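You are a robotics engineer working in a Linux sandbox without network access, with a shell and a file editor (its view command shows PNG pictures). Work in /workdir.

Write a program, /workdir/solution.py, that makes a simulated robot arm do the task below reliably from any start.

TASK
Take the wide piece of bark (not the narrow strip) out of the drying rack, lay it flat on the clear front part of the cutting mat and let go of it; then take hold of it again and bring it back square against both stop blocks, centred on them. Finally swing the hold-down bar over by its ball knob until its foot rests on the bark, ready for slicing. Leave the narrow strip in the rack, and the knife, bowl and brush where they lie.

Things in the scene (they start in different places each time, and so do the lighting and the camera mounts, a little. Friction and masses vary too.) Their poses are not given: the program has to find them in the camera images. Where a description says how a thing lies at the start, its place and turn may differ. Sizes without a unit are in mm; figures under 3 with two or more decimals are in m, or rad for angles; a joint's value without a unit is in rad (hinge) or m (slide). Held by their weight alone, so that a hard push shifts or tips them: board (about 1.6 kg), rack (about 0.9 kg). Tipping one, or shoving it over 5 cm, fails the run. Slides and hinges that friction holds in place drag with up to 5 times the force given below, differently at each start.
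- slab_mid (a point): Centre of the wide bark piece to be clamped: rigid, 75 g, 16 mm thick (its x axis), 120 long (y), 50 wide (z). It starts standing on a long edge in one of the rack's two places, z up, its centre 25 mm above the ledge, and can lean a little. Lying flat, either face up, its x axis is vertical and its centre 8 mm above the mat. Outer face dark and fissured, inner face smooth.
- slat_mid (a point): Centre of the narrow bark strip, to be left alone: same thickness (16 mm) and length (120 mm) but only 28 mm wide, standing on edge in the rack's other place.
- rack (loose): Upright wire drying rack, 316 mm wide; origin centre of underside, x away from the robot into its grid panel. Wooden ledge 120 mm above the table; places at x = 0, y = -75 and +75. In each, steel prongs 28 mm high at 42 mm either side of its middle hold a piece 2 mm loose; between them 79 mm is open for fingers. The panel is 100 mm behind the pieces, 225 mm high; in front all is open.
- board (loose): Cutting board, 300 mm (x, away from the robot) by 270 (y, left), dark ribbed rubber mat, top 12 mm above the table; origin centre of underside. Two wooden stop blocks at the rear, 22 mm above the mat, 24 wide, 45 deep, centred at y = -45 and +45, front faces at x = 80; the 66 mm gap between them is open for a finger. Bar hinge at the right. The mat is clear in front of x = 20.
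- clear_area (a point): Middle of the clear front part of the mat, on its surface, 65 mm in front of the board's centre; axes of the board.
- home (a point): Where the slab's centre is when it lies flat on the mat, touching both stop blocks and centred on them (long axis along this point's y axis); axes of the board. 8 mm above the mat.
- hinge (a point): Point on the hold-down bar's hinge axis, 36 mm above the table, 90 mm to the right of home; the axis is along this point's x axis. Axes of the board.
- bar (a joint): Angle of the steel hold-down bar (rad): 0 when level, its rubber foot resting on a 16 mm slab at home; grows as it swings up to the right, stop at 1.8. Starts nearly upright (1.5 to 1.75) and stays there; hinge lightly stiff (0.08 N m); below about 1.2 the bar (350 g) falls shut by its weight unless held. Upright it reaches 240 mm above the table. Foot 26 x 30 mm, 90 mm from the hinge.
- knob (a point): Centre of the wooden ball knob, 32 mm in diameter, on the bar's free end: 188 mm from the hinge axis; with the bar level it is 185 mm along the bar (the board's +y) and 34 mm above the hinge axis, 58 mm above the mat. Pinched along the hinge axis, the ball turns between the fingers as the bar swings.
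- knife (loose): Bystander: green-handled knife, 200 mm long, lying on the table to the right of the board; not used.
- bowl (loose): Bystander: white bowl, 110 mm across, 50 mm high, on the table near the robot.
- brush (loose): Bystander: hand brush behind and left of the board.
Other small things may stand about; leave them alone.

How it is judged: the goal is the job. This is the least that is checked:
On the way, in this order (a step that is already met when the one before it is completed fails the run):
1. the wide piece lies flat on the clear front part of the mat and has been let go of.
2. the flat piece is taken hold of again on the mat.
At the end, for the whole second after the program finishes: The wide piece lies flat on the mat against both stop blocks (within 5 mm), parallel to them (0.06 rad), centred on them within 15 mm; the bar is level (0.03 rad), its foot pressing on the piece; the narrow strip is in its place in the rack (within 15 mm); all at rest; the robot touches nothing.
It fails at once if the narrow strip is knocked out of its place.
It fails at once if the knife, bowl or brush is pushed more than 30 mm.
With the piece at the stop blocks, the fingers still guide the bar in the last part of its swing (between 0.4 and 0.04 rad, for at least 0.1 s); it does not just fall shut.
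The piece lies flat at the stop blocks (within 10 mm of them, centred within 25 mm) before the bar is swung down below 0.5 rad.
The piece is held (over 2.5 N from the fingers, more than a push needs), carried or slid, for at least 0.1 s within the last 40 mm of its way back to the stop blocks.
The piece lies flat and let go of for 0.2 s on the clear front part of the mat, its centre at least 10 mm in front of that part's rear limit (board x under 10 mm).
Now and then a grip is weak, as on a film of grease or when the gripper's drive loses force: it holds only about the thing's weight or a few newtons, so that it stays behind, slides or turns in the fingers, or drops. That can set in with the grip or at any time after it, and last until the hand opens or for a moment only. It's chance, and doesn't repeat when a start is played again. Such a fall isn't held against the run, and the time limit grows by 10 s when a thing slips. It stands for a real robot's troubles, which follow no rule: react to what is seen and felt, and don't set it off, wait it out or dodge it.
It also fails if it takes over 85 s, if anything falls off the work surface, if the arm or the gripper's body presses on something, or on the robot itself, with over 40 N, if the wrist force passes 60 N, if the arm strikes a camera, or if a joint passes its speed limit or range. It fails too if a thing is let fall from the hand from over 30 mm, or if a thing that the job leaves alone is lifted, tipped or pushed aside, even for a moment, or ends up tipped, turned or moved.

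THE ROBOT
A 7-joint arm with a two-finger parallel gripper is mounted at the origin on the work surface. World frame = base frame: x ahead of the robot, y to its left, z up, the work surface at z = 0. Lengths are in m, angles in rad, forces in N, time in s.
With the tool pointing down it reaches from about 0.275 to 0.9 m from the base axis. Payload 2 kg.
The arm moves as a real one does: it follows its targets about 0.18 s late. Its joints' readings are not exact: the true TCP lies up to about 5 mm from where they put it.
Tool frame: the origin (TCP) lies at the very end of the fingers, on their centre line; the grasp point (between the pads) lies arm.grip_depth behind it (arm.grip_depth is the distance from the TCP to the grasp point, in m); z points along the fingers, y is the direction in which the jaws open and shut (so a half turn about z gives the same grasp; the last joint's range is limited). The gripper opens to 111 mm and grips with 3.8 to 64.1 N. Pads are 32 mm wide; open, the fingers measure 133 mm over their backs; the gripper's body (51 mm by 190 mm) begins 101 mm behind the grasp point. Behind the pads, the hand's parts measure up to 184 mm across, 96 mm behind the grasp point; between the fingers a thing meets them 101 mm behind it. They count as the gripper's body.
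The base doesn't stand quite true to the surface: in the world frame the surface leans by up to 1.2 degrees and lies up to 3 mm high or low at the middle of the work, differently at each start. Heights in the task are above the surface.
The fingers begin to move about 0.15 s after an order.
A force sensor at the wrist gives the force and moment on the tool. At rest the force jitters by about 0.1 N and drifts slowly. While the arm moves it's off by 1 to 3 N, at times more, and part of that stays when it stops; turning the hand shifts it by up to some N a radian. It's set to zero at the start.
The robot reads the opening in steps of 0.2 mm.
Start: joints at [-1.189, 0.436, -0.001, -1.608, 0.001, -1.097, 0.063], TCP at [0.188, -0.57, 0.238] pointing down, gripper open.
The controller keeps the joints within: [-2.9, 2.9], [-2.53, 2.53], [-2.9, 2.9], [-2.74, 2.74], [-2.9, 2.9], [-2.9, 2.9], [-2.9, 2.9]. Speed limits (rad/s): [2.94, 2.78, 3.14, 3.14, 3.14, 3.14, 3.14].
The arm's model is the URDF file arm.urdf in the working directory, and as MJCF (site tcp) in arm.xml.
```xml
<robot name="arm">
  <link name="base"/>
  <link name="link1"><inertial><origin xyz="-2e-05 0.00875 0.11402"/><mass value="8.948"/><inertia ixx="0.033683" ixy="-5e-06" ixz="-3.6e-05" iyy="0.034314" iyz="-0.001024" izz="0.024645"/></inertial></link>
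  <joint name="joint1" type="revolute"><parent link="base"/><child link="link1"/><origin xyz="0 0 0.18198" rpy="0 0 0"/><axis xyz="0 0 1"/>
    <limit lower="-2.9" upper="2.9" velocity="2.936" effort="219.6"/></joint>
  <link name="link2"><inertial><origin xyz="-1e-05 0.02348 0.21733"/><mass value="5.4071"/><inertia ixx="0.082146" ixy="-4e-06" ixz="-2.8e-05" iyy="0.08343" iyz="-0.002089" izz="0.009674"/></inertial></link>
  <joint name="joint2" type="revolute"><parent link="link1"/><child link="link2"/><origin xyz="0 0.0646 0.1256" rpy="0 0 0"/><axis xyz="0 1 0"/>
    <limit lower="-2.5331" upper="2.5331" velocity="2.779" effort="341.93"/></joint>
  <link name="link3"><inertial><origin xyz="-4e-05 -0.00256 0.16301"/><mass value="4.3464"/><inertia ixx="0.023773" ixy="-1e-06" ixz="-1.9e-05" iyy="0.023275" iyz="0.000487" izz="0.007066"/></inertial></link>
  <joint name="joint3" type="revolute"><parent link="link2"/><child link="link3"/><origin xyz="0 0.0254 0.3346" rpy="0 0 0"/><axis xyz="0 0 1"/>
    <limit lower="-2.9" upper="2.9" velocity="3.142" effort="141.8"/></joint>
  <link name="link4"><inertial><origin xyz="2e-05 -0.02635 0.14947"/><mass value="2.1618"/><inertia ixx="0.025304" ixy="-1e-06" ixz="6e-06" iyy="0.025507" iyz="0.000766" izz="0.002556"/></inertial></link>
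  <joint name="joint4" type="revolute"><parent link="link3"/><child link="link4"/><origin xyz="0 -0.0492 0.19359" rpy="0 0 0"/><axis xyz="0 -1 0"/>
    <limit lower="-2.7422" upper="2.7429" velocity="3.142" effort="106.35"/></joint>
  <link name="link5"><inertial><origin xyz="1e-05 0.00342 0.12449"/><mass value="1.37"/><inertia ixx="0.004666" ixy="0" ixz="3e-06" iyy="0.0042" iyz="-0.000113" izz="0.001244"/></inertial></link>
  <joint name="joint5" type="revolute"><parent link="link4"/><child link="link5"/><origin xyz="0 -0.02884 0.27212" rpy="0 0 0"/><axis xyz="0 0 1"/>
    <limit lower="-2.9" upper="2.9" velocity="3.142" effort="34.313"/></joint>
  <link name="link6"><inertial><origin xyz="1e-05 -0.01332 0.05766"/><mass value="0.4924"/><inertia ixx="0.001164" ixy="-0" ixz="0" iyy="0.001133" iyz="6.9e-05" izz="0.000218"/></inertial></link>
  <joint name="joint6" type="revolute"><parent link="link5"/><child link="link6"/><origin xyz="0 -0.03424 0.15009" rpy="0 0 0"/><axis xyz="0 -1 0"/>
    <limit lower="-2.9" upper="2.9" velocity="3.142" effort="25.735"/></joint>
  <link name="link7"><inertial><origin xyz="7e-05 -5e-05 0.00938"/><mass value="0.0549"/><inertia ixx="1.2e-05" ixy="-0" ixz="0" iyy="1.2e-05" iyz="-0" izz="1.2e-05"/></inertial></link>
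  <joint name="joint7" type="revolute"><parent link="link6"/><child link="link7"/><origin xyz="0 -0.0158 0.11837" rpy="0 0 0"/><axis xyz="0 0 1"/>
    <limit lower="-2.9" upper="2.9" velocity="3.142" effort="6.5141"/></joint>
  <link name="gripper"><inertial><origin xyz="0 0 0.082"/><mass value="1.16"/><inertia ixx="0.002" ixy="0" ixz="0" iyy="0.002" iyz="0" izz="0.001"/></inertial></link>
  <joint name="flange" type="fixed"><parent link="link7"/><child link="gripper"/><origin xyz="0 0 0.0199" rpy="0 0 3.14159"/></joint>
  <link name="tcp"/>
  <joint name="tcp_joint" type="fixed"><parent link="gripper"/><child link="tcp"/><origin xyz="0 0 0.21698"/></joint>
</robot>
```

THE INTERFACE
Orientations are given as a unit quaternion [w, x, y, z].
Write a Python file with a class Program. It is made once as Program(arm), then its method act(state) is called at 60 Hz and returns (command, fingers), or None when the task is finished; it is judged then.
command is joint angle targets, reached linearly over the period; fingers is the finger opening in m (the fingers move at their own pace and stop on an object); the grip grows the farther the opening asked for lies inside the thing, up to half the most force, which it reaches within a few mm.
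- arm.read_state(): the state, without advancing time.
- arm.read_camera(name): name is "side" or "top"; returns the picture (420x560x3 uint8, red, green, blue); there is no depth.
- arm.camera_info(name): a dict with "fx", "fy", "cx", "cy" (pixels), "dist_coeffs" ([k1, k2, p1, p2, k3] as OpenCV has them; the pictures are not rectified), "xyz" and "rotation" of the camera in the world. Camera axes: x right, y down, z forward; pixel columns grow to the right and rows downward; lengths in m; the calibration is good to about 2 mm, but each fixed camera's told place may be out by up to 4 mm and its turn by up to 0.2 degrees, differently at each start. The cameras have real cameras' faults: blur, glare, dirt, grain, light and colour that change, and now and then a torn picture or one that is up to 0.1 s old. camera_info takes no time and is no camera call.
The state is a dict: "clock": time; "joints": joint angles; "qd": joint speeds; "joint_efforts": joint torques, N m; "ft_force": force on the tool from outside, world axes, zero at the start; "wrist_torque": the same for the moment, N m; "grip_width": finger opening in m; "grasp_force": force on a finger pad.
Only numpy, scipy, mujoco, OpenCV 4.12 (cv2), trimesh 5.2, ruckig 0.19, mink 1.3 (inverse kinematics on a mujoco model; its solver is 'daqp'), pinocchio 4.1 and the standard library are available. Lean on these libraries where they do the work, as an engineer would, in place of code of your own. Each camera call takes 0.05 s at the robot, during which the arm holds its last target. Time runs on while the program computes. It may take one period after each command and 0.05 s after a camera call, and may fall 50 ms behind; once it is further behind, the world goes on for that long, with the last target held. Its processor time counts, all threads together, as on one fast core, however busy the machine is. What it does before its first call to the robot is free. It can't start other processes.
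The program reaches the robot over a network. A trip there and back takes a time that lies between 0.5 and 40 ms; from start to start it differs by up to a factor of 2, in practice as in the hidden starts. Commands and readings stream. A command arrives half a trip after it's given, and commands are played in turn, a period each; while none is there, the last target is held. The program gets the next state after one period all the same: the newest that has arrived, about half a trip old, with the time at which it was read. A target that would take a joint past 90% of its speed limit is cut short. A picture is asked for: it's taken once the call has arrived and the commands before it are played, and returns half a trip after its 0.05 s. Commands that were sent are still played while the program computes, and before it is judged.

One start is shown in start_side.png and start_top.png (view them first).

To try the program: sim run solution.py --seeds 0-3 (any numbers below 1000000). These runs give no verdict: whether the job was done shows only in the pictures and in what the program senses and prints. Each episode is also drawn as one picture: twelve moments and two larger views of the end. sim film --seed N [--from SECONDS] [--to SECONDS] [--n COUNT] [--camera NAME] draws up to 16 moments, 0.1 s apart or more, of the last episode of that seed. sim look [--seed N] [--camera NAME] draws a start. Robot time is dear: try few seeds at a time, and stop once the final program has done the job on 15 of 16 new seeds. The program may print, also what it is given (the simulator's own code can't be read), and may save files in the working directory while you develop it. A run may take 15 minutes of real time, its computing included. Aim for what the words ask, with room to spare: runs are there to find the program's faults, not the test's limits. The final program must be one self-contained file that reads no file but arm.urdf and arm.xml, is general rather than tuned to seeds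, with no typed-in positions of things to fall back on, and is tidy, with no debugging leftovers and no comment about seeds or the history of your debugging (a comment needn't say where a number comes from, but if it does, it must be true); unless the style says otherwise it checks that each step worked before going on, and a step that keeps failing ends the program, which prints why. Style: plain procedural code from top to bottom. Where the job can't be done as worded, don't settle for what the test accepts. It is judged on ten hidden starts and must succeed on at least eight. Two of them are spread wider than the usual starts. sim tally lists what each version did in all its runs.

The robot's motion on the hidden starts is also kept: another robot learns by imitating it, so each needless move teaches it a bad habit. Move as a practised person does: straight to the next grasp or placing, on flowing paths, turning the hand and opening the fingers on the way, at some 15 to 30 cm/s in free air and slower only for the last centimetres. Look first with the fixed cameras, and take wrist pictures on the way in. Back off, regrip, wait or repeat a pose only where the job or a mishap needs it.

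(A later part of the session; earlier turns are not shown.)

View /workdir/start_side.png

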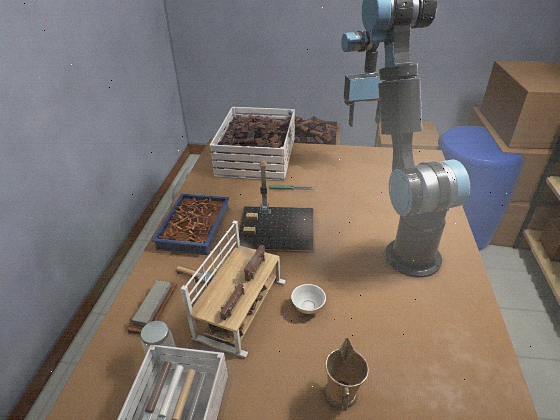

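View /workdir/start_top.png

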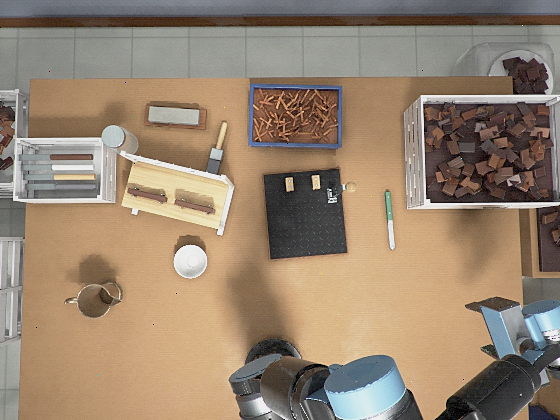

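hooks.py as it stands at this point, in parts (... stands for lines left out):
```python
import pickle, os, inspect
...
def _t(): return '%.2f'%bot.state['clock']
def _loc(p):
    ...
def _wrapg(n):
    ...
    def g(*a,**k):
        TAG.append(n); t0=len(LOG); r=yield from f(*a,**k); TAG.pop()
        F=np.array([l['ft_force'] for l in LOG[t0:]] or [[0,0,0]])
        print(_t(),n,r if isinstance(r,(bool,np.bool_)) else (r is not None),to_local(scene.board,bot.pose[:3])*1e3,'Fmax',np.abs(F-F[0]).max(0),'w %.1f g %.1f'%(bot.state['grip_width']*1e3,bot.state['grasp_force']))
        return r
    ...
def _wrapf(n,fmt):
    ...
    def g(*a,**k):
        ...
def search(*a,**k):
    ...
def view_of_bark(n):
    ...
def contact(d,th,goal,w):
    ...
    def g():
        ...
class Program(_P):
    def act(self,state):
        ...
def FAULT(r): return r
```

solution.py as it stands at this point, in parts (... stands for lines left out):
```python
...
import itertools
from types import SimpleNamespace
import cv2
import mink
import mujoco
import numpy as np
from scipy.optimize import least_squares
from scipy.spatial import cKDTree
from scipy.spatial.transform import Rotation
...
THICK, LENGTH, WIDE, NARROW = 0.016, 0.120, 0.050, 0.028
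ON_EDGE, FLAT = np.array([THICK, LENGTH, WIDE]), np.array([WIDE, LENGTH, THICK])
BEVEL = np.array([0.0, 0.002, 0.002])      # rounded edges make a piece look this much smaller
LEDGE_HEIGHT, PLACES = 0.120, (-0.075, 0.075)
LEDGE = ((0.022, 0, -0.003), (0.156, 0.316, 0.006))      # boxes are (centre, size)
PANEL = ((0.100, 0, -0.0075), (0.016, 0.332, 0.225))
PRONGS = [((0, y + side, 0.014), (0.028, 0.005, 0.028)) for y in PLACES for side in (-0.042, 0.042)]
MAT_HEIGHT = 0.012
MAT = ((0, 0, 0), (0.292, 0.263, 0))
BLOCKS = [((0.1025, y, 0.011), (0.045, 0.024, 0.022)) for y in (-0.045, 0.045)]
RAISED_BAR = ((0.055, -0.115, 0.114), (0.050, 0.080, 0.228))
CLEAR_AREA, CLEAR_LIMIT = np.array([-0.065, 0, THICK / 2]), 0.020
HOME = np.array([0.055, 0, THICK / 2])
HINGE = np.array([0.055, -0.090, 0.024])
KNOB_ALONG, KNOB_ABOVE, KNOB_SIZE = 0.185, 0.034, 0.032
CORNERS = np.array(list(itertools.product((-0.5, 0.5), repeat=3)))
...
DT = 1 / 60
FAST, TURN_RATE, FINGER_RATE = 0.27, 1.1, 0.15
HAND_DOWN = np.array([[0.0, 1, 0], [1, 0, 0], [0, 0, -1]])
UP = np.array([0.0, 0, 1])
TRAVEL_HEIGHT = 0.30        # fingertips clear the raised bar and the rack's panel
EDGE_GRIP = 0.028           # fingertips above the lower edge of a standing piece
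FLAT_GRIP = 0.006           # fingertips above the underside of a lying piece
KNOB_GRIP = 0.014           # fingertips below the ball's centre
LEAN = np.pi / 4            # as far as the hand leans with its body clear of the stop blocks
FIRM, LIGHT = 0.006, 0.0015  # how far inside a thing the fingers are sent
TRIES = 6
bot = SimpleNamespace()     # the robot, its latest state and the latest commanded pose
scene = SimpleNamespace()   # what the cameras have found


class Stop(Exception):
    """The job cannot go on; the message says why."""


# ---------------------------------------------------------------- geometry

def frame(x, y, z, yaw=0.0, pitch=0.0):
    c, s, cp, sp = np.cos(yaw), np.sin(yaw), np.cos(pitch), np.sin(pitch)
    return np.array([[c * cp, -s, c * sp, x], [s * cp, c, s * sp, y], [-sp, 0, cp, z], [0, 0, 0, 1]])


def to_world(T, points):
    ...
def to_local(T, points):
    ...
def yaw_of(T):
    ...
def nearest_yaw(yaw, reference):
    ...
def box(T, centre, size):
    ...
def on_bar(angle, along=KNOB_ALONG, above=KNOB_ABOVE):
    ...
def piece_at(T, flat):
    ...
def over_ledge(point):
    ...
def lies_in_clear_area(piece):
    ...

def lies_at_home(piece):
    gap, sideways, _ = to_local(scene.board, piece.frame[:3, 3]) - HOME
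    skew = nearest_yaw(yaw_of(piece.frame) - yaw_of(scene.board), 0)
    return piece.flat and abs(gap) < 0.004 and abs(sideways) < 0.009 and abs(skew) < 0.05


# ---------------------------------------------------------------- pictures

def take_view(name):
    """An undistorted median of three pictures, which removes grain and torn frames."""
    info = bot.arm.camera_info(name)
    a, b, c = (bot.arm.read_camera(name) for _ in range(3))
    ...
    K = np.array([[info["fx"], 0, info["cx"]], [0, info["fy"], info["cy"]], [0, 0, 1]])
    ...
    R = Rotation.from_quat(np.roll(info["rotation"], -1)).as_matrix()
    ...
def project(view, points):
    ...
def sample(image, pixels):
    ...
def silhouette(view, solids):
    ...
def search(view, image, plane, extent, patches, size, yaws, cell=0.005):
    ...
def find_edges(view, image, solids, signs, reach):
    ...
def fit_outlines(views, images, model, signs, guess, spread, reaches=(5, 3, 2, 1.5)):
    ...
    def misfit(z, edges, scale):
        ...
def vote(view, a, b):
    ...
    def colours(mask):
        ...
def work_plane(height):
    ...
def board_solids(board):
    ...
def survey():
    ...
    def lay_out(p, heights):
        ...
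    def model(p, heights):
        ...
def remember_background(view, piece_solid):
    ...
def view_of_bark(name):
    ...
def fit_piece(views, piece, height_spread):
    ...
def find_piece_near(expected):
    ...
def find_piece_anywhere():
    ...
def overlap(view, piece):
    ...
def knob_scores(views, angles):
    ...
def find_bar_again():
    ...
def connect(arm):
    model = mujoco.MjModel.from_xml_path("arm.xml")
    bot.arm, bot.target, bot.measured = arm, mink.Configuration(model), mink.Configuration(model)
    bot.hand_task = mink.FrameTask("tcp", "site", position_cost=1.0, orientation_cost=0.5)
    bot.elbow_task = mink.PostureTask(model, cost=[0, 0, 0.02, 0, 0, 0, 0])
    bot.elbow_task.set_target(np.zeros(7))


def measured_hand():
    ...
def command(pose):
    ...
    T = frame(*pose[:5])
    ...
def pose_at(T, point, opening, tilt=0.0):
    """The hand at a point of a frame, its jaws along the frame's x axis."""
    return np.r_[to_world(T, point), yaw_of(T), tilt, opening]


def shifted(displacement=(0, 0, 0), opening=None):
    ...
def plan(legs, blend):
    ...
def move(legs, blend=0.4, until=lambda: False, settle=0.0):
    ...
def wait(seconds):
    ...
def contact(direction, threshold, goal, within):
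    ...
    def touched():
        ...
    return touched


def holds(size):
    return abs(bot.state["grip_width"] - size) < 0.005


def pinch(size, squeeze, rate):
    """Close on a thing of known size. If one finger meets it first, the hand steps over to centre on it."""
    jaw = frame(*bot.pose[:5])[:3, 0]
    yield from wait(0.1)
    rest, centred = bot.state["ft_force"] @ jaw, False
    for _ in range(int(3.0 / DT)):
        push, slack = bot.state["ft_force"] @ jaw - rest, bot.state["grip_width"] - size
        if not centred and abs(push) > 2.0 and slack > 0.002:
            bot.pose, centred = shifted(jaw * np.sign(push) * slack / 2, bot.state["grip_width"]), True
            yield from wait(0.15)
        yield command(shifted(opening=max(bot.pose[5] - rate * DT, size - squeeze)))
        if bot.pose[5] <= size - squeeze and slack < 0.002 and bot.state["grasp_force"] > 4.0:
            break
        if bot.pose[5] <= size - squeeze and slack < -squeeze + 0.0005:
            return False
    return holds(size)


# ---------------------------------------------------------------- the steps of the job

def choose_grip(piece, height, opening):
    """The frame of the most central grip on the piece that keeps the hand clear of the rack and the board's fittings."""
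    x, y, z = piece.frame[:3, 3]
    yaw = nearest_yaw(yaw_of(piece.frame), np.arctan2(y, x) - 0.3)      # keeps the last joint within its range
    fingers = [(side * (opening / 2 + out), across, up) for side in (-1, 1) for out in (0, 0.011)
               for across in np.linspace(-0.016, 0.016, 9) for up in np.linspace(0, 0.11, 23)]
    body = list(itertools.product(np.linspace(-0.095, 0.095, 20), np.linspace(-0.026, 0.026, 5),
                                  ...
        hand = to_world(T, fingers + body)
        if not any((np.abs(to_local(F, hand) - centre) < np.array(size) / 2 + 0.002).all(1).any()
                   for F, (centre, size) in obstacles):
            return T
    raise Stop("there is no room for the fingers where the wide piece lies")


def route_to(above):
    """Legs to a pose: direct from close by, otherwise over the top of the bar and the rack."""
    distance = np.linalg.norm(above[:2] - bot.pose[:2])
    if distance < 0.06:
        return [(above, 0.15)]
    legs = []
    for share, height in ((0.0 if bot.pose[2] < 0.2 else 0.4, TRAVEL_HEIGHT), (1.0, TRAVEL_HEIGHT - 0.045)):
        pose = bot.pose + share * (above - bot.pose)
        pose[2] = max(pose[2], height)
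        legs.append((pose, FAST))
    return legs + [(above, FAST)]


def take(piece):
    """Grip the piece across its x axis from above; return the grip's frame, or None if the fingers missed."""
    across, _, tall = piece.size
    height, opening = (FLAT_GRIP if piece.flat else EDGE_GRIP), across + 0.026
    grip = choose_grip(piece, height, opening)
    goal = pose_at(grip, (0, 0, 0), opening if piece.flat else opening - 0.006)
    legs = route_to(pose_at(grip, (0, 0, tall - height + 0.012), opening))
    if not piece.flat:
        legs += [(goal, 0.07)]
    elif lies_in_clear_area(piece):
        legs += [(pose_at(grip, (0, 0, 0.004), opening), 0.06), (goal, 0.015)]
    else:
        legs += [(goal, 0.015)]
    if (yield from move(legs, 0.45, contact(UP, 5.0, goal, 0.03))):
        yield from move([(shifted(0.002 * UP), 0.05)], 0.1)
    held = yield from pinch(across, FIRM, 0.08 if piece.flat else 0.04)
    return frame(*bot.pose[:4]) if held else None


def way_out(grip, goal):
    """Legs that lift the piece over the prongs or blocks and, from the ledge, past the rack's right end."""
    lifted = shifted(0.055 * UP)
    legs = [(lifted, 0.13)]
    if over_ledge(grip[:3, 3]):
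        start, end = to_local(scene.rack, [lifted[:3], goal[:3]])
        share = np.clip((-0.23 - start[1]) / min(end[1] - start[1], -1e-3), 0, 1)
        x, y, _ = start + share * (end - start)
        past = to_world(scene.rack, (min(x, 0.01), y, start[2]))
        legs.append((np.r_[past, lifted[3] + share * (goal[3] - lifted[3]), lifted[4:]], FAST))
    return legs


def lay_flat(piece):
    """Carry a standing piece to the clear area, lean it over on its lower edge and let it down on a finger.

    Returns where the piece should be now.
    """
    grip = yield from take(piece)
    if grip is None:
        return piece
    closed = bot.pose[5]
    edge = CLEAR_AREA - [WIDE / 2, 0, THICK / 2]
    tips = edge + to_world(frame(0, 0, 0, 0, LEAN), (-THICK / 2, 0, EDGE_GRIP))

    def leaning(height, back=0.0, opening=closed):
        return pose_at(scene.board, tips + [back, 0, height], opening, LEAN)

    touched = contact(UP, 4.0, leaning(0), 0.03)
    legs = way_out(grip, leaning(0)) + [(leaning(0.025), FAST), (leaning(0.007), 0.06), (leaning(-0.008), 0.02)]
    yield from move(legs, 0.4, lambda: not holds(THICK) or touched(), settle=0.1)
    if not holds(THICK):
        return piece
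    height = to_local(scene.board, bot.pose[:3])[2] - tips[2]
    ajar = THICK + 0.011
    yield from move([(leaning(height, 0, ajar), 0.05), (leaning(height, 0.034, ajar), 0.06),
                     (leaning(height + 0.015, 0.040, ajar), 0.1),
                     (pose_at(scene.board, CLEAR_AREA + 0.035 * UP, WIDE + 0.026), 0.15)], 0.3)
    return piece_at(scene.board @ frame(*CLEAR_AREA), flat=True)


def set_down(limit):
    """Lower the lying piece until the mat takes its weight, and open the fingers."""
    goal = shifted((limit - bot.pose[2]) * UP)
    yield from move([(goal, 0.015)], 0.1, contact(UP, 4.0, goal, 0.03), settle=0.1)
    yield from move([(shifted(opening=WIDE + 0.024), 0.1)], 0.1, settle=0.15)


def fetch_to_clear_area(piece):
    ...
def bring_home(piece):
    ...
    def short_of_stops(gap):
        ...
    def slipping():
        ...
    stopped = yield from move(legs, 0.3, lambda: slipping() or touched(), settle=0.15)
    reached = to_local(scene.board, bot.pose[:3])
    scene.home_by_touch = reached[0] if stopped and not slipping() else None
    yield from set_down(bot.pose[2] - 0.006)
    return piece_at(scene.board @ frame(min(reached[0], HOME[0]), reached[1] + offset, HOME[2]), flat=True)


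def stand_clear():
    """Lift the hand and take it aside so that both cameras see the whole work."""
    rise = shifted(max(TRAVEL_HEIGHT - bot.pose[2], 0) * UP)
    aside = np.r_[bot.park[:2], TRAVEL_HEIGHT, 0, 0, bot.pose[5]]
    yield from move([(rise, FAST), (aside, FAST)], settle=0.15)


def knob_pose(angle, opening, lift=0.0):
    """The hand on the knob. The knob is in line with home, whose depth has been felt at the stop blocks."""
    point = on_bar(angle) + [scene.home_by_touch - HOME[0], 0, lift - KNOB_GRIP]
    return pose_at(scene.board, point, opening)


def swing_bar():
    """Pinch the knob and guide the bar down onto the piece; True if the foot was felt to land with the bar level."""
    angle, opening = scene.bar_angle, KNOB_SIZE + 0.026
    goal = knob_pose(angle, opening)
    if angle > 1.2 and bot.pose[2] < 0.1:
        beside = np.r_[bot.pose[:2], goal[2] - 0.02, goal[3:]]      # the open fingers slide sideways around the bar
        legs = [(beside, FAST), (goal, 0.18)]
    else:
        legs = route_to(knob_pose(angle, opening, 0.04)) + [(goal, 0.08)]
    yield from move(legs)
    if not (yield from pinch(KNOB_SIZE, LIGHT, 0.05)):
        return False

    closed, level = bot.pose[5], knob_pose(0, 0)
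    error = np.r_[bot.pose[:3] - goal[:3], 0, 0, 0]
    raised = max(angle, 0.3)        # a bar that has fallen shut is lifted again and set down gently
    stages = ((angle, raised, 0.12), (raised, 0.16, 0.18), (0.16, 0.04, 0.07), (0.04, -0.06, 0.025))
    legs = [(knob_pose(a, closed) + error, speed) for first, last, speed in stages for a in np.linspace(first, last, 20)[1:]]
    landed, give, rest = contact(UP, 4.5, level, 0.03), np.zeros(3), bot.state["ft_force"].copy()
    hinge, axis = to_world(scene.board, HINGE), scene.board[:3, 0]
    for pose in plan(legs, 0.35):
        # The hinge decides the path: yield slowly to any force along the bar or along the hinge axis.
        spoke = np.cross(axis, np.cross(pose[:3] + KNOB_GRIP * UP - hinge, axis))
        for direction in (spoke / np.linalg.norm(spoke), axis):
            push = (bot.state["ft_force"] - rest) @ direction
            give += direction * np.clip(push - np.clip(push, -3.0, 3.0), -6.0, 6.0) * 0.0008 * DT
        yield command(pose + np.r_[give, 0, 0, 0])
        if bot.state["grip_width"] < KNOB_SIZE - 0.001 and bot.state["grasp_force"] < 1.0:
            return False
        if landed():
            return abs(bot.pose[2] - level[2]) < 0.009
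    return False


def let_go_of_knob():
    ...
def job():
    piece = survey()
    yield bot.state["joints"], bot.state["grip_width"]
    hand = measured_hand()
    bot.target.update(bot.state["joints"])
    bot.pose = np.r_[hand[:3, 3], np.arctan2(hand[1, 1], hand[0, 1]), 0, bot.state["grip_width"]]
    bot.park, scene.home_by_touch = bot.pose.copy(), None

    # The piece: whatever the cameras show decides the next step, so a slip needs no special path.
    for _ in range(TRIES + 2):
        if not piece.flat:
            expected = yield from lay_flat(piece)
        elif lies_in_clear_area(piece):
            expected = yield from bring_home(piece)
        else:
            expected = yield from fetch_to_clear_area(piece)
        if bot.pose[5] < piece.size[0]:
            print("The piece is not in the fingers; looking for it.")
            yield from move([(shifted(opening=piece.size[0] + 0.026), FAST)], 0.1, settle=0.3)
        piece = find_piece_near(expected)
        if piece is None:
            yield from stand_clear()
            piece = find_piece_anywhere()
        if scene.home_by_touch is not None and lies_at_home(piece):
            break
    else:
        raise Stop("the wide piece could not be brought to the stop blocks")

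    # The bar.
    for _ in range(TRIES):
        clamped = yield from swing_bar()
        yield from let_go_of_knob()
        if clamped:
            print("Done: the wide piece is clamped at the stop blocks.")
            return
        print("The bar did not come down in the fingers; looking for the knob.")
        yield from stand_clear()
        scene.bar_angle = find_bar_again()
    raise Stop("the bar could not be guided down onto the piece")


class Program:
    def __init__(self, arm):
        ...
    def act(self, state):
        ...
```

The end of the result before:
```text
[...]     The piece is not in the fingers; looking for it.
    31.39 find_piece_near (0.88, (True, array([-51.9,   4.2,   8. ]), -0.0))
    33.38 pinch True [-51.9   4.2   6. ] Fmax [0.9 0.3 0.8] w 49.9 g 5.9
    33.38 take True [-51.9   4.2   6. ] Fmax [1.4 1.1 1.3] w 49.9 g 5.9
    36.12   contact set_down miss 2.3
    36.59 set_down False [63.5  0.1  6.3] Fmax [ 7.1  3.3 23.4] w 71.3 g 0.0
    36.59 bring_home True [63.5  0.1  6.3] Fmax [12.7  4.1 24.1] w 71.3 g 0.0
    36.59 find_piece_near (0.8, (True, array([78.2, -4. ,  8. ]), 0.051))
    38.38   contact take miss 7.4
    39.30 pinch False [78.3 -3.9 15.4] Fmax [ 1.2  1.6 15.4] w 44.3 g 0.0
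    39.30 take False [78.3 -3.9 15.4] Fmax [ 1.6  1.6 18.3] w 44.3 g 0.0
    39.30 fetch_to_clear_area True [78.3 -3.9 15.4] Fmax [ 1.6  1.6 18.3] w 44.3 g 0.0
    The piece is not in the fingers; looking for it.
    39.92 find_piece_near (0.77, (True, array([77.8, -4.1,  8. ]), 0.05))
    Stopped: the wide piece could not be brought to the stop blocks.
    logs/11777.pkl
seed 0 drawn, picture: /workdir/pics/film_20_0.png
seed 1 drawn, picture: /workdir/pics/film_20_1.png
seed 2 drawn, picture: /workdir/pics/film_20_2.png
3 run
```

```bash
cd /workdir; cat > tr.py <<'E'
import pickle,sys,numpy as np, solution as s
np.set_printoptions(linewidth=200,suppress=True,precision=1)
L,SN,sc=pickle.load(open('logs/%s.pkl'%sys.argv[1],'rb')); B=sc['board']
for l in [l for l in L if float(sys.argv[2])<l['clock']<float(sys.argv[3])][::int(sys.argv[4])]:
    print(l['tag'][:6],'%.2f'%l['clock'],s.to_local(B,l['pose'][:3])*1e3,s.to_local(B,l['tcp'])*1e3,l['ft_force']@B[:3,:3],'%.1f %.1f %.1f'%(l['pose'][5]*1e3,l['grip_width']*1e3,l['grasp_force']))
E
python tr.py 11772 13.2 16.8 4; echo; python tr.py 11776 14.6 17.2 5; echo; python tr.py 11777 4.4 5.9 4; python tr.py 11772 0.5 1.5 4
```

```text
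pinch 13.21 [-63.9  -3.2   6. ] [-63.8  -3.3   6.1] [-2.4 -9.5  0.3] 45.3 63.1 0.0
pinch 13.28 [-63.9  -3.2   6. ] [-63.9  -3.3   6. ] [-2.5 -9.5  0.1] 44.0 57.9 0.0
pinch 13.34 [-63.9  -3.2   6. ] [-64.   -3.3   6. ] [-3.1 -9.7  0.8] 44.0 52.5 0.4
bring_ 13.41 [-63.9  -3.2   6. ] [-64.1  -3.2   6. ] [-2.6 -8.9  2.3] 44.0 49.7 32.0
bring_ 13.47 [-63.9  -3.2   6.3] [-64.1  -3.3   6. ] [-2.6 -8.9  2.1] 44.0 49.7 32.0
bring_ 13.54 [-63.5  -3.2   7.4] [-64.1  -3.3   6. ] [-2.7 -8.9  2.2] 44.0 49.7 32.0
bring_ 13.61 [-60.4  -3.1   8.9] [-64.1  -3.2   6. ] [-2.6 -8.8  2.2] 44.0 49.7 32.0
bring_ 13.68 [-52.6  -2.8   9.8] [-64.1  -3.2   6. ] [-2.3 -9.5 -0.5] 44.0 49.7 32.0
bring_ 13.74 [-41.4  -2.4  10. ] [-64.   -3.1   6.5] [-3.9 -9.4 -0.9] 44.0 49.7 32.0
bring_ 13.81 [-29.4  -2.   10. ] [-60.1  -3.3   8.3] [ -4.5 -10.1  -0.4] 44.0 49.7 32.0
bring_ 13.88 [-17.4  -1.6  10. ] [-51.4  -3.6  10.2] [-4.2 -9.7 -0.7] 44.0 49.7 32.0
bring_ 13.94 [-5.4 -1.2 10. ] [-40.3  -3.5  11.1] [-3.6 -9.9 -0.3] 44.0 49.7 32.0
bring_ 14.01 [ 6.5 -0.8 10. ] [-28.9  -3.   11.1] [-3.1 -9.8  0.6] 44.0 49.7 32.0
bring_ 14.07 [18.1 -0.4 10. ] [-17.5  -2.3  10.7] [-2.4 -8.7  0.8] 44.0 49.7 32.0
bring_ 14.14 [27.8 -0.1 10. ] [-5.9 -1.8 10.4] [-2.7 -8.7 -0.9] 44.0 49.7 32.0
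bring_ 14.21 [34.6 -0.  10. ] [ 5.8 -1.3 10.3] [-1.9 -9.3 -0.2] 44.0 49.7 32.0
bring_ 14.28 [39.5 -0.  10. ] [16.9 -0.9 10.1] [ -2.  -10.   -0.7] 44.0 49.7 32.0
bring_ 14.34 [43.8  0.  10. ] [26.1 -0.6  9.9] [-2.  -9.3 -0.3] 44.0 49.7 32.0
bring_ 14.41 [46.9  0.  10. ] [33.1 -0.3  9.7] [-1.4 -9.7 -0.7] 44.0 49.7 32.0
bring_ 14.47 [48.8 -0.  10. ] [38.2 -0.1  9.6] [-2.4 -9.3 -0.5] 44.0 49.7 32.0
bring_ 14.54 [50.2  0.  10. ] [42.3 -0.1  9.8] [-2.3 -9.6 -0.6] 44.0 49.7 32.0
bring_ 14.61 [51.5  0.  10. ] [45.5 -0.2  9.9] [-2.3 -9.7 -0.4] 44.0 49.7 32.0
bring_ 14.68 [52.9 -0.  10. ] [47.7 -0.3 10.1] [-2.5 -9.4 -0.7] 44.0 49.7 32.0
bring_ 14.74 [54.2 -0.  10. ] [49.4 -0.3 10.2] [-2.8 -9.6 -0.8] 44.0 49.7 32.0
bring_ 14.81 [55.5  0.  10. ] [50.9 -0.3 10.3] [-2.6 -9.1 -0.3] 44.0 49.7 32.0
bring_ 14.88 [56.9  0.  10. ] [52.4 -0.3 10.4] [-2.6 -9.8 -0.9] 44.0 49.7 32.0
bring_ 14.94 [58.2  0.  10. ] [53.8 -0.3 10.3] [-2.9 -9.7 -0.6] 44.0 49.7 32.0
bring_ 15.01 [59.5  0.  10. ] [54.6 -0.2 10.2] [ -5.6 -10.5  -0.4] 44.0 49.7 32.0
bring_ 15.07 [60.9  0.  10. ] [54.7  0.1  9.8] [ -7.7 -10.2   0.2] 44.0 49.7 32.0
bring_ 15.14 [62.2  0.  10. ] [55.1  0.2  9.5] [ -8.7 -10.1   0.2] 44.0 49.7 32.0
bring_ 15.21 [63.5  0.  10. ] [56.6  0.2  9.4] [ -7.9 -10.4   0.2] 44.0 49.7 32.0
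bring_ 15.28 [64.9  0.  10. ] [58.   0.2  9.4] [-7.8 -9.7 -0.4] 44.0 49.7 32.0
bring_ 15.34 [66.  0. 10.] [59.   0.2  9.4] [ -9.1 -10.    0.7] 44.0 49.7 32.0
bring_ 15.41 [66.8  0.  10. ] [60.1  0.3  9.4] [-8.9 -9.8  1.5] 44.0 49.7 32.0
bring_ 15.47 [67.  0. 10.] [61.5  0.3  9.4] [-8.7 -9.5  0.8] 44.0 49.7 32.0
bring_ 15.54 [67. -0. 10.] [62.6  0.3  9.4] [-8.7 -9.7  0.9] 44.0 49.7 32.0
bring_ 15.61 [67. -0. 10.] [63.3  0.3  9.3] [-8.4 -9.6  0.9] 44.0 49.7 32.0
bring_ 15.68 [67. -0. 10.] [63.6  0.3  9.3] [-8.4 -9.6  0.9] 44.0 49.7 32.0
set_do 15.74 [67.  -0.   9.8] [63.7  0.3  9.3] [-8.4 -9.6  0.5] 44.0 49.7 32.0
set_do 15.81 [67.  -0.   8.9] [63.8  0.3  9.3] [-8.2 -9.5 -0.2] 44.0 49.7 32.0
set_do 15.88 [67.  -0.   7.9] [63.8  0.3  9.3] [-8.6 -9.4  1.1] 44.0 49.7 32.0
set_do 15.94 [67.  -0.   6.9] [63.8  0.3  9. ] [-7.7 -9.3  0.7] 44.0 49.7 32.0
set_do 16.01 [67.  -0.1  5.9] [63.8  0.3  8.5] [-8.4 -9.3  1.1] 44.0 49.7 32.0
set_do 16.07 [67.  -0.1  4.9] [63.8  0.3  7.6] [-8.5 -9.4  1.1] 44.0 49.7 32.0
set_do 16.14 [67.  -0.1  4.1] [63.8  0.3  6.7] [-8.9 -9.2  1. ] 44.0 49.7 32.0
set_do 16.21 [67.  -0.1  4. ] [63.8  0.3  5.7] [-9.4 -9.6  0.9] 44.0 49.7 32.0
set_do 16.27 [63.8  0.3  5.7] [63.8  0.3  5.3] [-13.2  -6.4  24.2] 44.7 49.7 32.0
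set_do 16.34 [63.8  0.3  5.7] [63.7  0.2  5.3] [-12.5  -6.3  21.5] 52.7 49.7 32.0
set_do 16.41 [63.8  0.3  5.7] [63.8  0.3  5.3] [-9.7 -8.  14. ] 62.7 49.7 32.0
set_do 16.48 [63.8  0.3  5.7] [63.8  0.3  5.3] [-6.6 -9.4  6.4] 72.0 49.7 32.0
set_do 16.54 [63.8  0.3  5.7] [64.2  0.3  5.2] [-3.2 -8.9  0.1] 74.0 52.1 0.0
set_do 16.61 [63.8  0.3  5.7] [64.9  0.1  5.2] [-2.3 -9.4  0.3] 74.0 60.0 0.0
set_do 16.68 [63.8  0.3  5.7] [64.5  0.1  5.1] [-2.8 -9.3  0.4] 74.0 68.7 0.0

bring_ 14.61 [15.9 -1.3 10. ] [-20.2  -3.7  10.6] [-2.6  6.5 -0.6] 44.0 49.9 31.8
bring_ 14.69 [25.5 -0.9 10. ] [-5.6 -2.7 10.4] [-2.8  5.8 -0.7] 44.0 49.9 31.8
bring_ 14.78 [31.8 -0.7 10. ] [ 8.5 -1.8 10.2] [-1.6  6.  -1.1] 44.0 49.9 31.8
bring_ 14.86 [36.9 -0.6 10. ] [20.  -0.9 10. ] [-2.2  6.   0.5] 44.0 49.9 31.8
bring_ 14.94 [40.1 -0.6 10. ] [27.8 -0.3  9.8] [-3.1  5.6 -1.2] 44.0 49.9 31.8
bring_ 15.03 [41.9 -0.6 10. ] [33.4 -0.2  9.8] [-2.7  5.4 -0.6] 44.0 49.9 31.8
bring_ 15.11 [43.6 -0.5 10. ] [37.5 -0.4 10. ] [-2.9  5.6 -0.6] 44.0 49.9 31.8
bring_ 15.19 [45.3 -0.5 10. ] [40.2 -0.5 10.1] [-3.1  5.9 -1.1] 44.0 49.9 31.8
bring_ 15.28 [46.9 -0.5 10. ] [42.2 -0.5 10.2] [-3.1  6.5 -0.9] 44.0 49.9 31.8
bring_ 15.36 [48.6 -0.5 10. ] [44.  -0.5 10.3] [-2.8  5.8 -0.7] 44.0 49.9 31.8
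bring_ 15.44 [50.3 -0.4 10. ] [45.8 -0.4 10.2] [-3.   5.9 -0.3] 44.0 49.9 31.8
bring_ 15.53 [51.9 -0.4 10. ] [46.4 -0.1 10. ] [-6.2  5.6 -0.1] 44.0 49.9 31.8
bring_ 15.61 [53.6 -0.4 10. ] [46.5  0.2  9.6] [-9.9  4.6  0.1] 44.0 49.9 31.8
bring_ 15.69 [55.3 -0.3 10. ] [47.6  0.2  9.3] [-9.3  5.1  0.1] 44.0 49.9 31.8
bring_ 15.78 [56.9 -0.3 10. ] [49.5  0.2  9.4] [-8.7  5.1 -0.8] 44.0 49.9 31.8
bring_ 15.86 [58.3 -0.3 10. ] [51.4  0.2  9.4] [-8.9  4.8 -0.7] 44.0 49.9 31.8
bring_ 15.94 [58.9 -0.3 10. ] [53.   0.2  9.4] [-8.4  4.9 -0.4] 44.0 49.9 31.8
bring_ 16.02 [59.  -0.3 10. ] [54.   0.3  9.3] [-10.1   5.    1.2] 44.0 49.9 31.8
bring_ 16.11 [59.  -0.3 10. ] [54.7  0.4  9.2] [-10.3   5.    1.3] 44.0 49.9 31.8
set_do 16.19 [59.  -0.3 10. ] [55.1  0.4  9.2] [-10.2   5.2   1.3] 44.0 49.9 31.8
set_do 16.27 [59.  -0.3  9.4] [55.3  0.4  9.2] [-9.8  5.6  0.5] 44.0 49.9 31.8
set_do 16.36 [59.  -0.3  8.1] [55.3  0.4  9.2] [-10.1   5.6   1.3] 44.0 49.9 31.8
set_do 16.44 [59.  -0.3  6.9] [55.3  0.4  9. ] [-9.2  5.8  1.4] 44.0 49.9 31.8
set_do 16.52 [59.  -0.3  5.6] [55.3  0.5  8.3] [-9.9  5.9  1.2] 44.0 49.9 31.8
set_do 16.61 [59.  -0.3  4.4] [55.3  0.5  7.2] [-10.1   6.    1.5] 44.0 49.9 31.8
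set_do 16.69 [59.  -0.3  4. ] [55.3  0.4  6. ] [-10.7   6.    1.9] 44.0 49.9 31.8
set_do 16.77 [59.  -0.3  4. ] [55.2  0.5  4.8] [-11.    6.    1.7] 44.0 49.9 31.8
set_do 16.86 [59.  -0.3  4. ] [55.2  0.5  4. ] [-10.8   6.1   1.5] 47.9 49.9 31.8
set_do 16.94 [59.  -0.3  4. ] [55.2  0.5  3.8] [-11.6   7.1   6.8] 60.2 49.9 31.8
set_do 17.02 [59.  -0.3  4. ] [55.2  0.5  3.7] [-11.6   7.1   6.5] 72.0 49.9 31.8
set_do 17.11 [59.  -0.3  4. ] [56.4  0.3  3.8] [-4.2  6.9 -0.6] 74.0 53.1 0.4
set_do 17.19 [59.  -0.3  4. ] [59.4 -0.4  4. ] [-2.7  6.2 -0.5] 74.0 63.5 0.0

take 4.42 [-179.   260.5  136.2] [-178.8  261.2  144.2] [-2.8  0.7 -0.4] 36.0 37.4 0.0
take 4.48 [-179.   260.5  136. ] [-179.   261.   140.7] [-2.7  1.5  0.2] 36.0 36.7 0.0
pinch 4.55 [-179.   260.5  136. ] [-179.2  260.9  138.3] [-2.2  1.3 -0.4] 36.0 36.3 0.0
pinch 4.62 [-179.   260.5  136. ] [-179.2  260.9  137. ] [-2.   0.9  0.2] 36.0 36.1 0.0
pinch 4.68 [-179.   260.5  136. ] [-179.   261.   136.6] [-2.1  1.   0.1] 33.3 36.1 0.0
pinch 4.75 [-179.   260.5  136. ] [-178.9  261.   136.6] [-2.   1.1  0. ] 30.7 36.1 0.0
pinch 4.82 [-179.   260.5  136. ] [-178.9  261.1  136.5] [-2.   1.2  0. ] 28.0 35.9 0.0
pinch 4.88 [-179.   260.5  136. ] [-178.9  261.   136.5] [-2.   1.1  0.1] 25.3 33.9 0.0
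pinch 4.95 [-179.   260.5  136. ] [-178.9  261.   136.5] [-2.1  1.2 -0. ] 22.7 31.5 0.0
pinch 5.02 [-179.   260.5  136. ] [-178.9  260.9  136.3] [-2.3  1.2 -0.1] 20.0 28.9 0.1
pinch 5.08 [-179.   260.5  136. ] [-179.   260.8  136.2] [-2.3  1.1  0. ] 17.3 26.4 0.1
pinch 5.15 [-183.4  260.1  136. ] [-179.7  260.5  136. ] [-6.4  2.   2.7] 24.8 23.5 1.9
pinch 5.22 [-183.4  260.1  136. ] [-180.5  260.1  135.7] [-5.2  1.6  3. ] 24.8 21.0 1.8
pinch 5.28 [-183.4  260.1  136. ] [-181.8  259.6  135. ] [-4.8  1.5  2.2] 23.5 18.4 1.3
pinch 5.35 [-183.4  260.1  136. ] [-182.   259.7  135. ] [-1.9  1.2 -0.2] 20.8 22.9 0.0
pinch 5.42 [-183.4  260.1  136. ] [-182.4  259.8  135.4] [-2.5  1.3  0.1] 18.2 24.4 0.0
pinch 5.48 [-183.4  260.1  136. ] [-182.6  260.   135.8] [-2.3  1.3 -0. ] 15.5 23.8 0.0
pinch 5.55 [-183.4  260.1  136. ] [-182.7  260.1  135.9] [-2.3  1.1  0. ] 12.8 21.6 0.0
pinch 5.62 [-183.4  260.1  136. ] [-182.9  260.1  135.9] [-2.2  1.1  0.1] 10.2 19.0 0.0
pinch 5.68 [-183.4  260.1  136. ] [-182.9  260.1  135.9] [-2.   1.1 -0. ] 10.0 16.4 0.0
lay_fl 5.75 [-183.4  260.1  136. ] [-183.1  260.1  135.9] [-2.6  0.7  0.7] 10.0 16.0 32.0
lay_fl 5.82 [-183.4  260.1  136.8] [-183.2  260.1  135.9] [-2.1  0.9  0.2] 10.0 16.0 32.0
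lay_fl 5.88 [-183.4  260.1  139.5] [-183.2  260.1  135.9] [-2.1  1.  -0.8] 10.0 16.0 32.0
take 0.70 [-261.8 -354.3  233. ] [-261.8 -354.3  233. ] [-0.1 -0.   0. ] 111.2 111.2 0.0
take 0.77 [-261.8 -354.1  233.1] [-261.8 -354.3  233.1] [-0. -0.  0.] 111.2 111.2 0.0
take 0.83 [-261.5 -352.4  233.3] [-261.8 -354.2  233. ] [-0.1 -0.1  0.2] 111.1 111.2 0.0
take 0.90 [-260.5 -347.2  234.2] [-261.9 -354.1  232.8] [-0.  -0.2  0. ] 110.7 111.2 0.0
take 0.97 [-258.6 -337.3  235.8] [-262.2 -353.5  232.4] [-0.5 -0.8 -0.4] 109.9 111.2 0.0
take 1.03 [-255.9 -323.   238.1] [-262.2 -351.1  232.2] [-0.1 -0.4  0.3] 108.8 111.0 0.0
take 1.10 [-252.8 -306.2  240.9] [-261.6 -345.5  232.7] [-0.5 -1.2 -0.5] 107.5 110.8 0.0
take 1.17 [-249.5 -288.8  243.7] [-259.9 -335.6  234.2] [-0.1 -1.2 -1. ] 106.1 110.2 0.0
take 1.23 [-246.3 -271.3  246.6] [-257.3 -322.4  236.5] [-0.8 -0.1 -0.4] 104.7 109.1 0.0
take 1.30 [-243.  -253.8  249.4] [-254.  -306.8  239.6] [-2.5 -0.9 -0.5] 103.3 107.8 0.0
take 1.37 [-239.7 -236.4  252.2] [-250.5 -290.1  243. ] [-1.6  1.8 -1. ] 102.0 106.5 0.0
take 1.43 [-236.4 -218.9  255.1] [-246.9 -273.   246.4] [-0.8 -1.2 -0.6] 100.6 105.2 0.0
```

```bash
cd /workdir; python - <<'E'
s=open('solution.py').read()
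def rep(a,b):
    global s
    assert s.count(a)==1,(s.count(a),a)
    s=s.replace(a,b)
def between(a,b,new):
    global s
    i=s.index(a); j=s.index(b,i); s=s[:i]+new+s[j:]
rep('''    return np.r_[to_world(T, point), yaw_of(T), tilt, opening]
''','''    return np.r_[to_world(T, point) + bot.offset, yaw_of(T), tilt, opening]


def hand_in(T):
    """The commanded fingertip position in a frame that the cameras have found."""
    return to_local(T, bot.pose[:3] - bot.offset)
''')
rep('''    bot.elbow_task.set_target(np.zeros(7))
''','''    bot.elbow_task.set_target(np.zeros(7))
    bot.offset = np.zeros(3)        # from where the cameras put a point to where the arm finds it
''')
between('def pinch(','# ------------','''def pinch(size, squeeze, rate):
    """Close on a thing of known size; True if it is gripped properly.

    If one finger meets the thing first and it resists, the hand steps over to centre on it.
    """
    jaw, shut = frame(*bot.pose[:5])[:3, 0], size - squeeze
    rest, centred, overdue = bot.state["ft_force"] @ jaw, False, 0.0
    while overdue < 0.45:
        push, slack = bot.state["ft_force"] @ jaw - rest, bot.state["grip_width"] - size
        rest += 0.05 * push
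        if not centred and abs(push) > 2.0 and 0.003 < slack < 0.02:
            bot.pose, centred = shifted(jaw * np.sign(push) * slack / 2, size + slack / 2), True
            yield from wait(0.15)
        yield command(shifted(opening=max(bot.pose[5] - rate * DT, shut)))
        if bot.pose[5] <= shut:
            overdue += DT
            if slack < 0.001 and bot.state["grasp_force"] > GRIPPED:
                return holds(size)
    return False


''')
rep("TRIES = 6\n","GRIPPED = 6.0               # pad force (N) below which a grip counts as weak\nTRIES = 6\n")
between('def route_to(','def take(','''def route_to(above):
    """Legs to a pose: up and across from close by, otherwise over the top of the bar and the rack."""
    if np.linalg.norm(above[:2] - bot.pose[:2]) < 0.06:
        return [(shifted(max(above[2] - bot.pose[2], 0) * UP), 0.15), (above, 0.15)]
    legs = []
    for share, height in ((0.0 if bot.pose[2] < 0.2 else 0.4, TRAVEL_HEIGHT), (1.0, TRAVEL_HEIGHT - 0.045)):
        pose = bot.pose + share * (above - bot.pose)
        pose[2] = max(pose[2], height)
        legs.append((pose, FAST))
    return legs + [(above, FAST)]


''')
between('def take(','def way_out(','''def take(piece):
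    """Grip the piece across its x axis from above; return the grip's frame, or None if there is no good grip."""
    across, _, tall = piece.size
    in_the_open = lies_in_clear_area(piece)
    height, opening = (FLAT_GRIP if piece.flat else EDGE_GRIP), across + (WIDE_GAP if in_the_open else GAP)
    grip = choose_grip(piece, height, opening)
    goal = pose_at(grip, (0, 0, 0), opening - 0.006)
    legs = route_to(pose_at(grip, (0, 0, tall - height + 0.012), opening))
    if in_the_open:
        legs += [(pose_at(grip, (0, 0, 0.003), opening), 0.07), (goal, 0.012)]
    else:
        legs += [(goal, 0.012 if piece.flat else 0.07)]
    if (yield from move(legs, 0.4, contact(UP, 5.0, goal, 0.03))):
        yield from move([(shifted(0.002 * UP), 0.05)], 0.1)
    held = yield from pinch(across, FIRM, 0.12 if piece.flat else 0.04)
    return grip if held else None


''')
rep("GRIPPED = 6.0 ","GAP, WIDE_GAP = 0.028, 0.038  # how much wider than a thing the fingers open\nGRIPPED = 6.0 ")
rep("start, end = to_local(scene.rack, [lifted[:3], goal[:3]])","start, end = to_local(scene.rack, [lifted[:3], goal[:3]])")
rep("    height = to_local(scene.board, bot.pose[:3])[2] - tips[2]\n","""    bot.offset = bot.offset + UP * np.clip(0.7 * (hand_in(scene.board)[2] - tips[2]), -0.003, 0.004)
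    height = hand_in(scene.board)[2] - tips[2]
""")
rep("CLEAR_AREA + 0.035 * UP, WIDE + 0.026)","CLEAR_AREA + 0.03 * UP, WIDE + WIDE_GAP)")
between('def set_down(','def stand_clear(','''def set_down(height):
    """Lower the lying piece until the mat takes its weight or the fingertips are at a height above it, and let go."""
    goal = shifted((height - hand_in(scene.board)[2]) * UP)
    yield from move([(goal, 0.01)], 0.1, contact(UP, 4.0, goal, 0.03))
    yield from move([(shifted(opening=WIDE + GAP), 0.1)], 0.1, settle=0.15)


def fetch_to_clear_area(piece):
    """Bring a piece that has fallen flat elsewhere to the clear area; return where it should be now."""
    grip = yield from take(piece)
    if grip is None:
        return piece
    along = to_local(grip, piece.frame[:3, 3])[1]

    def above_mat(height):
        return pose_at(scene.board, (CLEAR_AREA[0], -along, FLAT_GRIP + height), bot.pose[5])

    legs = way_out(grip, above_mat(0)) + [(above_mat(0.05), FAST), (above_mat(0.02), 0.1), (above_mat(0.01), 0.03)]
    if (yield from move(legs, until=lambda: not holds(WIDE))):
        return piece
    yield from set_down(FLAT_GRIP - 0.004)
    return piece_at(scene.board @ frame(*CLEAR_AREA), flat=True)


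def bring_home(piece):
    """Carry the lying piece just above the mat until it meets the stop blocks; return where it should be now."""
    grip = yield from take(piece)
    if grip is None:
        return piece
    closed, height, forward = bot.pose[5], hand_in(scene.board)[2], scene.board[:3, 0]

    def short_of_stops(gap):
        return pose_at(scene.board, (HOME[0] - gap, 0, height + 0.0035), closed)

    def slipping():
        return not holds(WIDE) or bot.state["grasp_force"] < GRIPPED

    touched = contact(-forward, 2.5, short_of_stops(0), 0.02)
    legs = [(shifted(0.0035 * UP), 0.04), (short_of_stops(0.022), 0.18), (short_of_stops(0.006), 0.07),
            (short_of_stops(-0.014), 0.022)]
    stopped = yield from move(legs, 0.3, lambda: slipping() or touched(), settle=0.15)
    scene.stops_felt = stopped and not slipping()
    if scene.stops_felt:
        bot.offset = bot.offset + forward * (hand_in(scene.board)[0] - HOME[0])
    yield from set_down(height + 0.0005)
    return piece_at(scene.board @ frame(*hand_in(scene.board)[:2], HOME[2]), flat=True)


''')
between('def knob_pose(','def swing_bar(','''def knob_pose(angle, opening, lift=0.0):
    return pose_at(scene.board, on_bar(angle) + (lift - KNOB_GRIP) * UP, opening)


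''')
s=s.replace("+ 0.026","+ GAP")
rep("bot.park, scene.home_by_touch = bot.pose.copy(), None","bot.park, scene.stops_felt = bot.pose.copy(), False")
rep("if scene.home_by_touch is not None and","if scene.stops_felt and")
rep('''        piece = find_piece_near(expected)
        if piece is None:
            yield from stand_clear()
            piece = find_piece_anywhere()
''','''        just_laid = expected.flat and not piece.flat
        piece = find_piece_near(expected)
        if piece is None:
            yield from stand_clear()
            piece = find_piece_anywhere()
        elif just_laid:
            miss = to_local(piece.frame, expected.frame[:3, 3])[0]
            bot.offset = bot.offset + scene.board[:3, 0] * np.clip(0.7 * miss, -0.007, 0.007)
''')
open('solution.py','w').write(s)
E
sed -i 's/to_local(scene.board,bot.pose\[:3\])\*1e3,/hand_in(scene.board)*1e3,"off",bot.offset*1e3,/' hooks.py
cat solution.py hooks.py > dev.py; sim run dev.py --seeds 0-2
```

```text
seed 0: ran (26.77 s, 0.37 s of it while the program computed)
  peaks (forces smoothed over 0.04 s; joint_speed as a share of its limit): {'wrist_N': 26.92, 'joint_speed': 0.47}
  printed:
    0.00 survey ([0.89, 0.7], 'rack', array([  0.2, -75.3,  25. ]), array([448.8, 344.1]), 0.41, 'board', array([ 497.9, -253.7]), -0.15, 'bar 1.82')
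    6.05 pinch True [-96.4 521.9 136. ] off [0. 0. 0.] Fmax [0.6 0.6 0.8] w 16.0 g 32.1
    6.05 take True [-96.4 521.9 136. ] off [0. 0. 0.] Fmax [ 8.  12.5  2.1] w 16.0 g 32.1
    9.53   contact lay_flat miss 1.8
    11.40 lay_flat True [-65.   0.  38.] off [0.  0.  1.3] Fmax [ 8.  12.5 16.5] w 82.7 g 0.0
    11.40 find_piece_near (0.86, (True, array([-63.9,  -2.9,   8. ]), 0.021))
    13.09 pinch True [-63.9  -2.9   6. ] off [-0.7  0.1  1.3] Fmax [0.4 0.4 0.5] w 49.7 g 32.1
    13.09 take True [-63.9  -2.9   6. ] off [-0.7  0.1  1.3] Fmax [1.5 1.1 1.1] w 49.7 g 32.1
    13.74   contact set_down miss 1.9
    14.22 set_down False [-53.5  -2.7   8.4] off [-0.7  0.1  1.3] Fmax [ 2.2  2.6 22. ] w 74.7 g 0.0
    14.22 bring_home True [-53.5  -2.7   8.4] off [-0.7  0.1  1.3] Fmax [ 1.8  2.8 22. ] w 74.7 g 0.0
    14.22 find_piece_near (0.87, (True, array([-50.8,  -2.4,   8. ]), 0.055))
    16.06 pinch True [-50.8  -2.4   6. ] off [-0.7  0.1  1.3] Fmax [0.4 0.4 0.5] w 49.9 g 32.0
    16.06 take True [-50.8  -2.4   6. ] off [-0.7  0.1  1.3] Fmax [1.1 0.7 1.1] w 49.9 g 32.0
    17.48   contact bring_home miss 0.4
    18.39 set_down False [55.   0.1  6.5] off [-1.1  0.2  1.3] Fmax [3.  1.1 0.6] w 74.7 g 0.0
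    18.39 bring_home True [55.   0.1  6.5] off [-1.1  0.2  1.3] Fmax [5.2 1.3 3.5] w 74.7 g 0.0
    18.39 find_piece_near (0.81, (True, array([58.9,  2.3,  8. ]), 0.037))
    21.65 pinch True [  56.7 -168.2  181.1] off [-1.1  0.2  1.3] Fmax [5.1 1.6 3.1] w 31.3 g 10.7
    24.42   contact swing_bar miss -0.7
    24.42 swing_bar True [56.5 94.7 43.3] off [-1.1  0.2  1.3] Fmax [5.6 5.  7.1] w 30.9 g 19.9
    Done: the wide piece is clamped at the stop blocks.
    logs/18292.pkl
seed 1: ran (34.58 s, 0.23 s of it while the program computed)
  peaks (forces smoothed over 0.04 s; joint_speed as a share of its limit): {'wrist_N': 32.84, 'joint_speed': 0.45}
  printed:
    0.00 survey ([0.91, 0.62], 'rack', array([-0.1, 71.7, 25. ]), array([465. , 303.1]), -0.46, 'board', array([ 492.4, -161.1]), 0.08, 'bar 1.53')
    6.28 pinch True [ 44.6 527.3 136. ] off [0. 0. 0.] Fmax [0.6 0.3 0.5] w 16.0 g 24.2
    6.28 take True [ 44.6 527.3 136. ] off [0. 0. 0.] Fmax [3.6 7.8 3.2] w 16.0 g 24.2
    9.82   contact lay_flat miss 5.3
    11.69 lay_flat True [-65.  -0.  38.] off [0.  0.  3.7] Fmax [ 7.3  9.3 18.4] w 82.1 g 0.0
    11.69 find_piece_near (0.84, (True, array([-65.4,  -3.9,   8. ]), 0.046))
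    13.42 pinch True [-65.4  -4.    6. ] off [0.4 0.  3.7] Fmax [1.  0.2 0.5] w 49.9 g 31.8
    13.42 take True [-65.4  -4.    6. ] off [0.4 0.  3.7] Fmax [1.9 0.7 1.7] w 49.9 g 31.8
    14.88   contact bring_home miss 1.5
    15.80 set_down False [55.  -0.   6.5] off [-1.1 -0.1  3.7] Fmax [3.5 1.8 0.9] w 74.1 g 0.0
    15.80 bring_home True [55.  -0.   6.5] off [-1.1 -0.1  3.7] Fmax [4.  1.8 2.2] w 74.1 g 0.0
    15.80 find_piece_near (0.64, (True, array([55. ,  5.5,  8. ]), -0.05))
    18.88 pinch True [55.   5.5  6. ] off [-1.1 -0.1  3.7] Fmax [0.3 0.3 0.3] w 49.7 g 31.8
    18.88 take True [55.   5.5  6. ] off [-1.1 -0.1  3.7] Fmax [0.9 0.7 1. ] w 49.7 g 31.8
    21.82   contact set_down miss 6.6
    22.31 set_down False [-65.   -0.1   8.6] off [-1.1 -0.1  3.7] Fmax [ 2.4  2.9 30.1] w 74.1 g 0.0
    22.31 fetch_to_clear_area True [-65.   -0.1   8.6] off [-1.1 -0.1  3.7] Fmax [ 2.6  3.  30. ] w 74.1 g 0.0
    22.31 find_piece_near (0.85, (True, array([-64.5,  -4. ,   8. ]), 0.056))
    24.17 pinch True [-64.5  -4.1   6. ] off [-1.1 -0.1  3.7] Fmax [0.5 0.4 0.3] w 49.7 g 31.8
    24.17 take True [-64.5  -4.1   6. ] off [-1.1 -0.1  3.7] Fmax [1.2 0.5 0.8] w 49.7 g 31.8
    25.70   contact bring_home miss -0.1
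    26.62 set_down False [55.  -0.2  6.5] off [-1.  -0.1  3.7] Fmax [3.5 1.9 1.4] w 74.1 g 0.0
    26.62 bring_home True [55.  -0.2  6.5] off [-1.  -0.1  3.7] Fmax [5.4 1.6 2.5] w 74.1 g 0.0
    26.62 find_piece_near (0.64, (True, array([55.8,  5. ,  8. ]), 0.021))
    29.62 pinch True [  59.  -115.7  196.4] off [-1.  -0.1  3.7] Fmax [4.4 3.  5.1] w 31.5 g 6.1
    32.23   contact swing_bar miss -1.2
    32.23 swing_bar True [58.4 96.9 42.8] off [-1.  -0.1  3.7] Fmax [ 6.7  4.7 10.1] w 30.9 g 19.9
    Done: the wide piece is clamped at the stop blocks.
    logs/18289.pkl
seed 2: ran (21.99 s, 0.22 s of it while the program computed)
  peaks (forces smoothed over 0.04 s; joint_speed as a share of its limit): {'wrist_N': 25.68, 'joint_speed': 0.5}
  printed:
    0.00 survey ([0.85, 0.74], 'rack', array([  0.2, -75.8,  25. ]), array([443.3, 167.2]), -0.02, 'board', array([ 586.9, -188. ]), -0.12, 'bar 1.65')
    5.43 pinch True [-183.4  260.1  136. ] off [0. 0. 0.] Fmax [5.1 1.9 4.4] w 16.0 g 9.2
    5.43 take True [-183.4  260.1  136. ] off [0. 0. 0.] Fmax [7.1 4.1 4.1] w 16.0 g 9.2
    8.30   contact lay_flat miss -1.1
    10.17 lay_flat True [-65.  -0.  38.] off [ 0.   0.  -0.8] Fmax [ 7.1  4.5 12.3] w 82.7 g 0.0
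    10.17 find_piece_near (0.88, (True, array([-54. ,  -0.1,   8. ]), -0.009))
    11.84 pinch True [-54.   -0.1   6. ] off [-6.9  0.9 -0.8] Fmax [1.1 0.8 1.2] w 49.7 g 32.1
    11.84 take True [-54.   -0.1   6. ] off [-6.9  0.9 -0.8] Fmax [1.1 1.  0.9] w 49.7 g 32.1
    13.22   contact bring_home miss 1.8
    14.16 set_down False [55.  -0.1  6.5] off [-8.7  1.1 -0.8] Fmax [3.5 1.1 1.2] w 74.7 g 0.0
    14.16 bring_home True [55.  -0.1  6.5] off [-8.7  1.1 -0.8] Fmax [4.3 1.5 2.2] w 74.7 g 0.0
    14.16 find_piece_near (0.85, (True, array([54.9, -2.2,  8. ]), -0.008))
    16.96 pinch True [  55.  -139.3  191.5] off [-8.7  1.1 -0.8] Fmax [5.3 1.  1.9] w 31.3 g 8.4
    19.64   contact swing_bar miss 0.2
    19.64 swing_bar True [55.1 96.2 44.2] off [-8.7  1.1 -0.8] Fmax [5.1 4.8 5.4] w 30.9 g 19.8
    Done: the wide piece is clamped at the stop blocks.
    logs/18290.pkl
seed 0 drawn, picture: /workdir/pics/film_23_0.png
seed 1 drawn, picture: /workdir/pics/film_23_1.png
seed 2 drawn, picture: /workdir/pics/film_23_2.png
3 run
```

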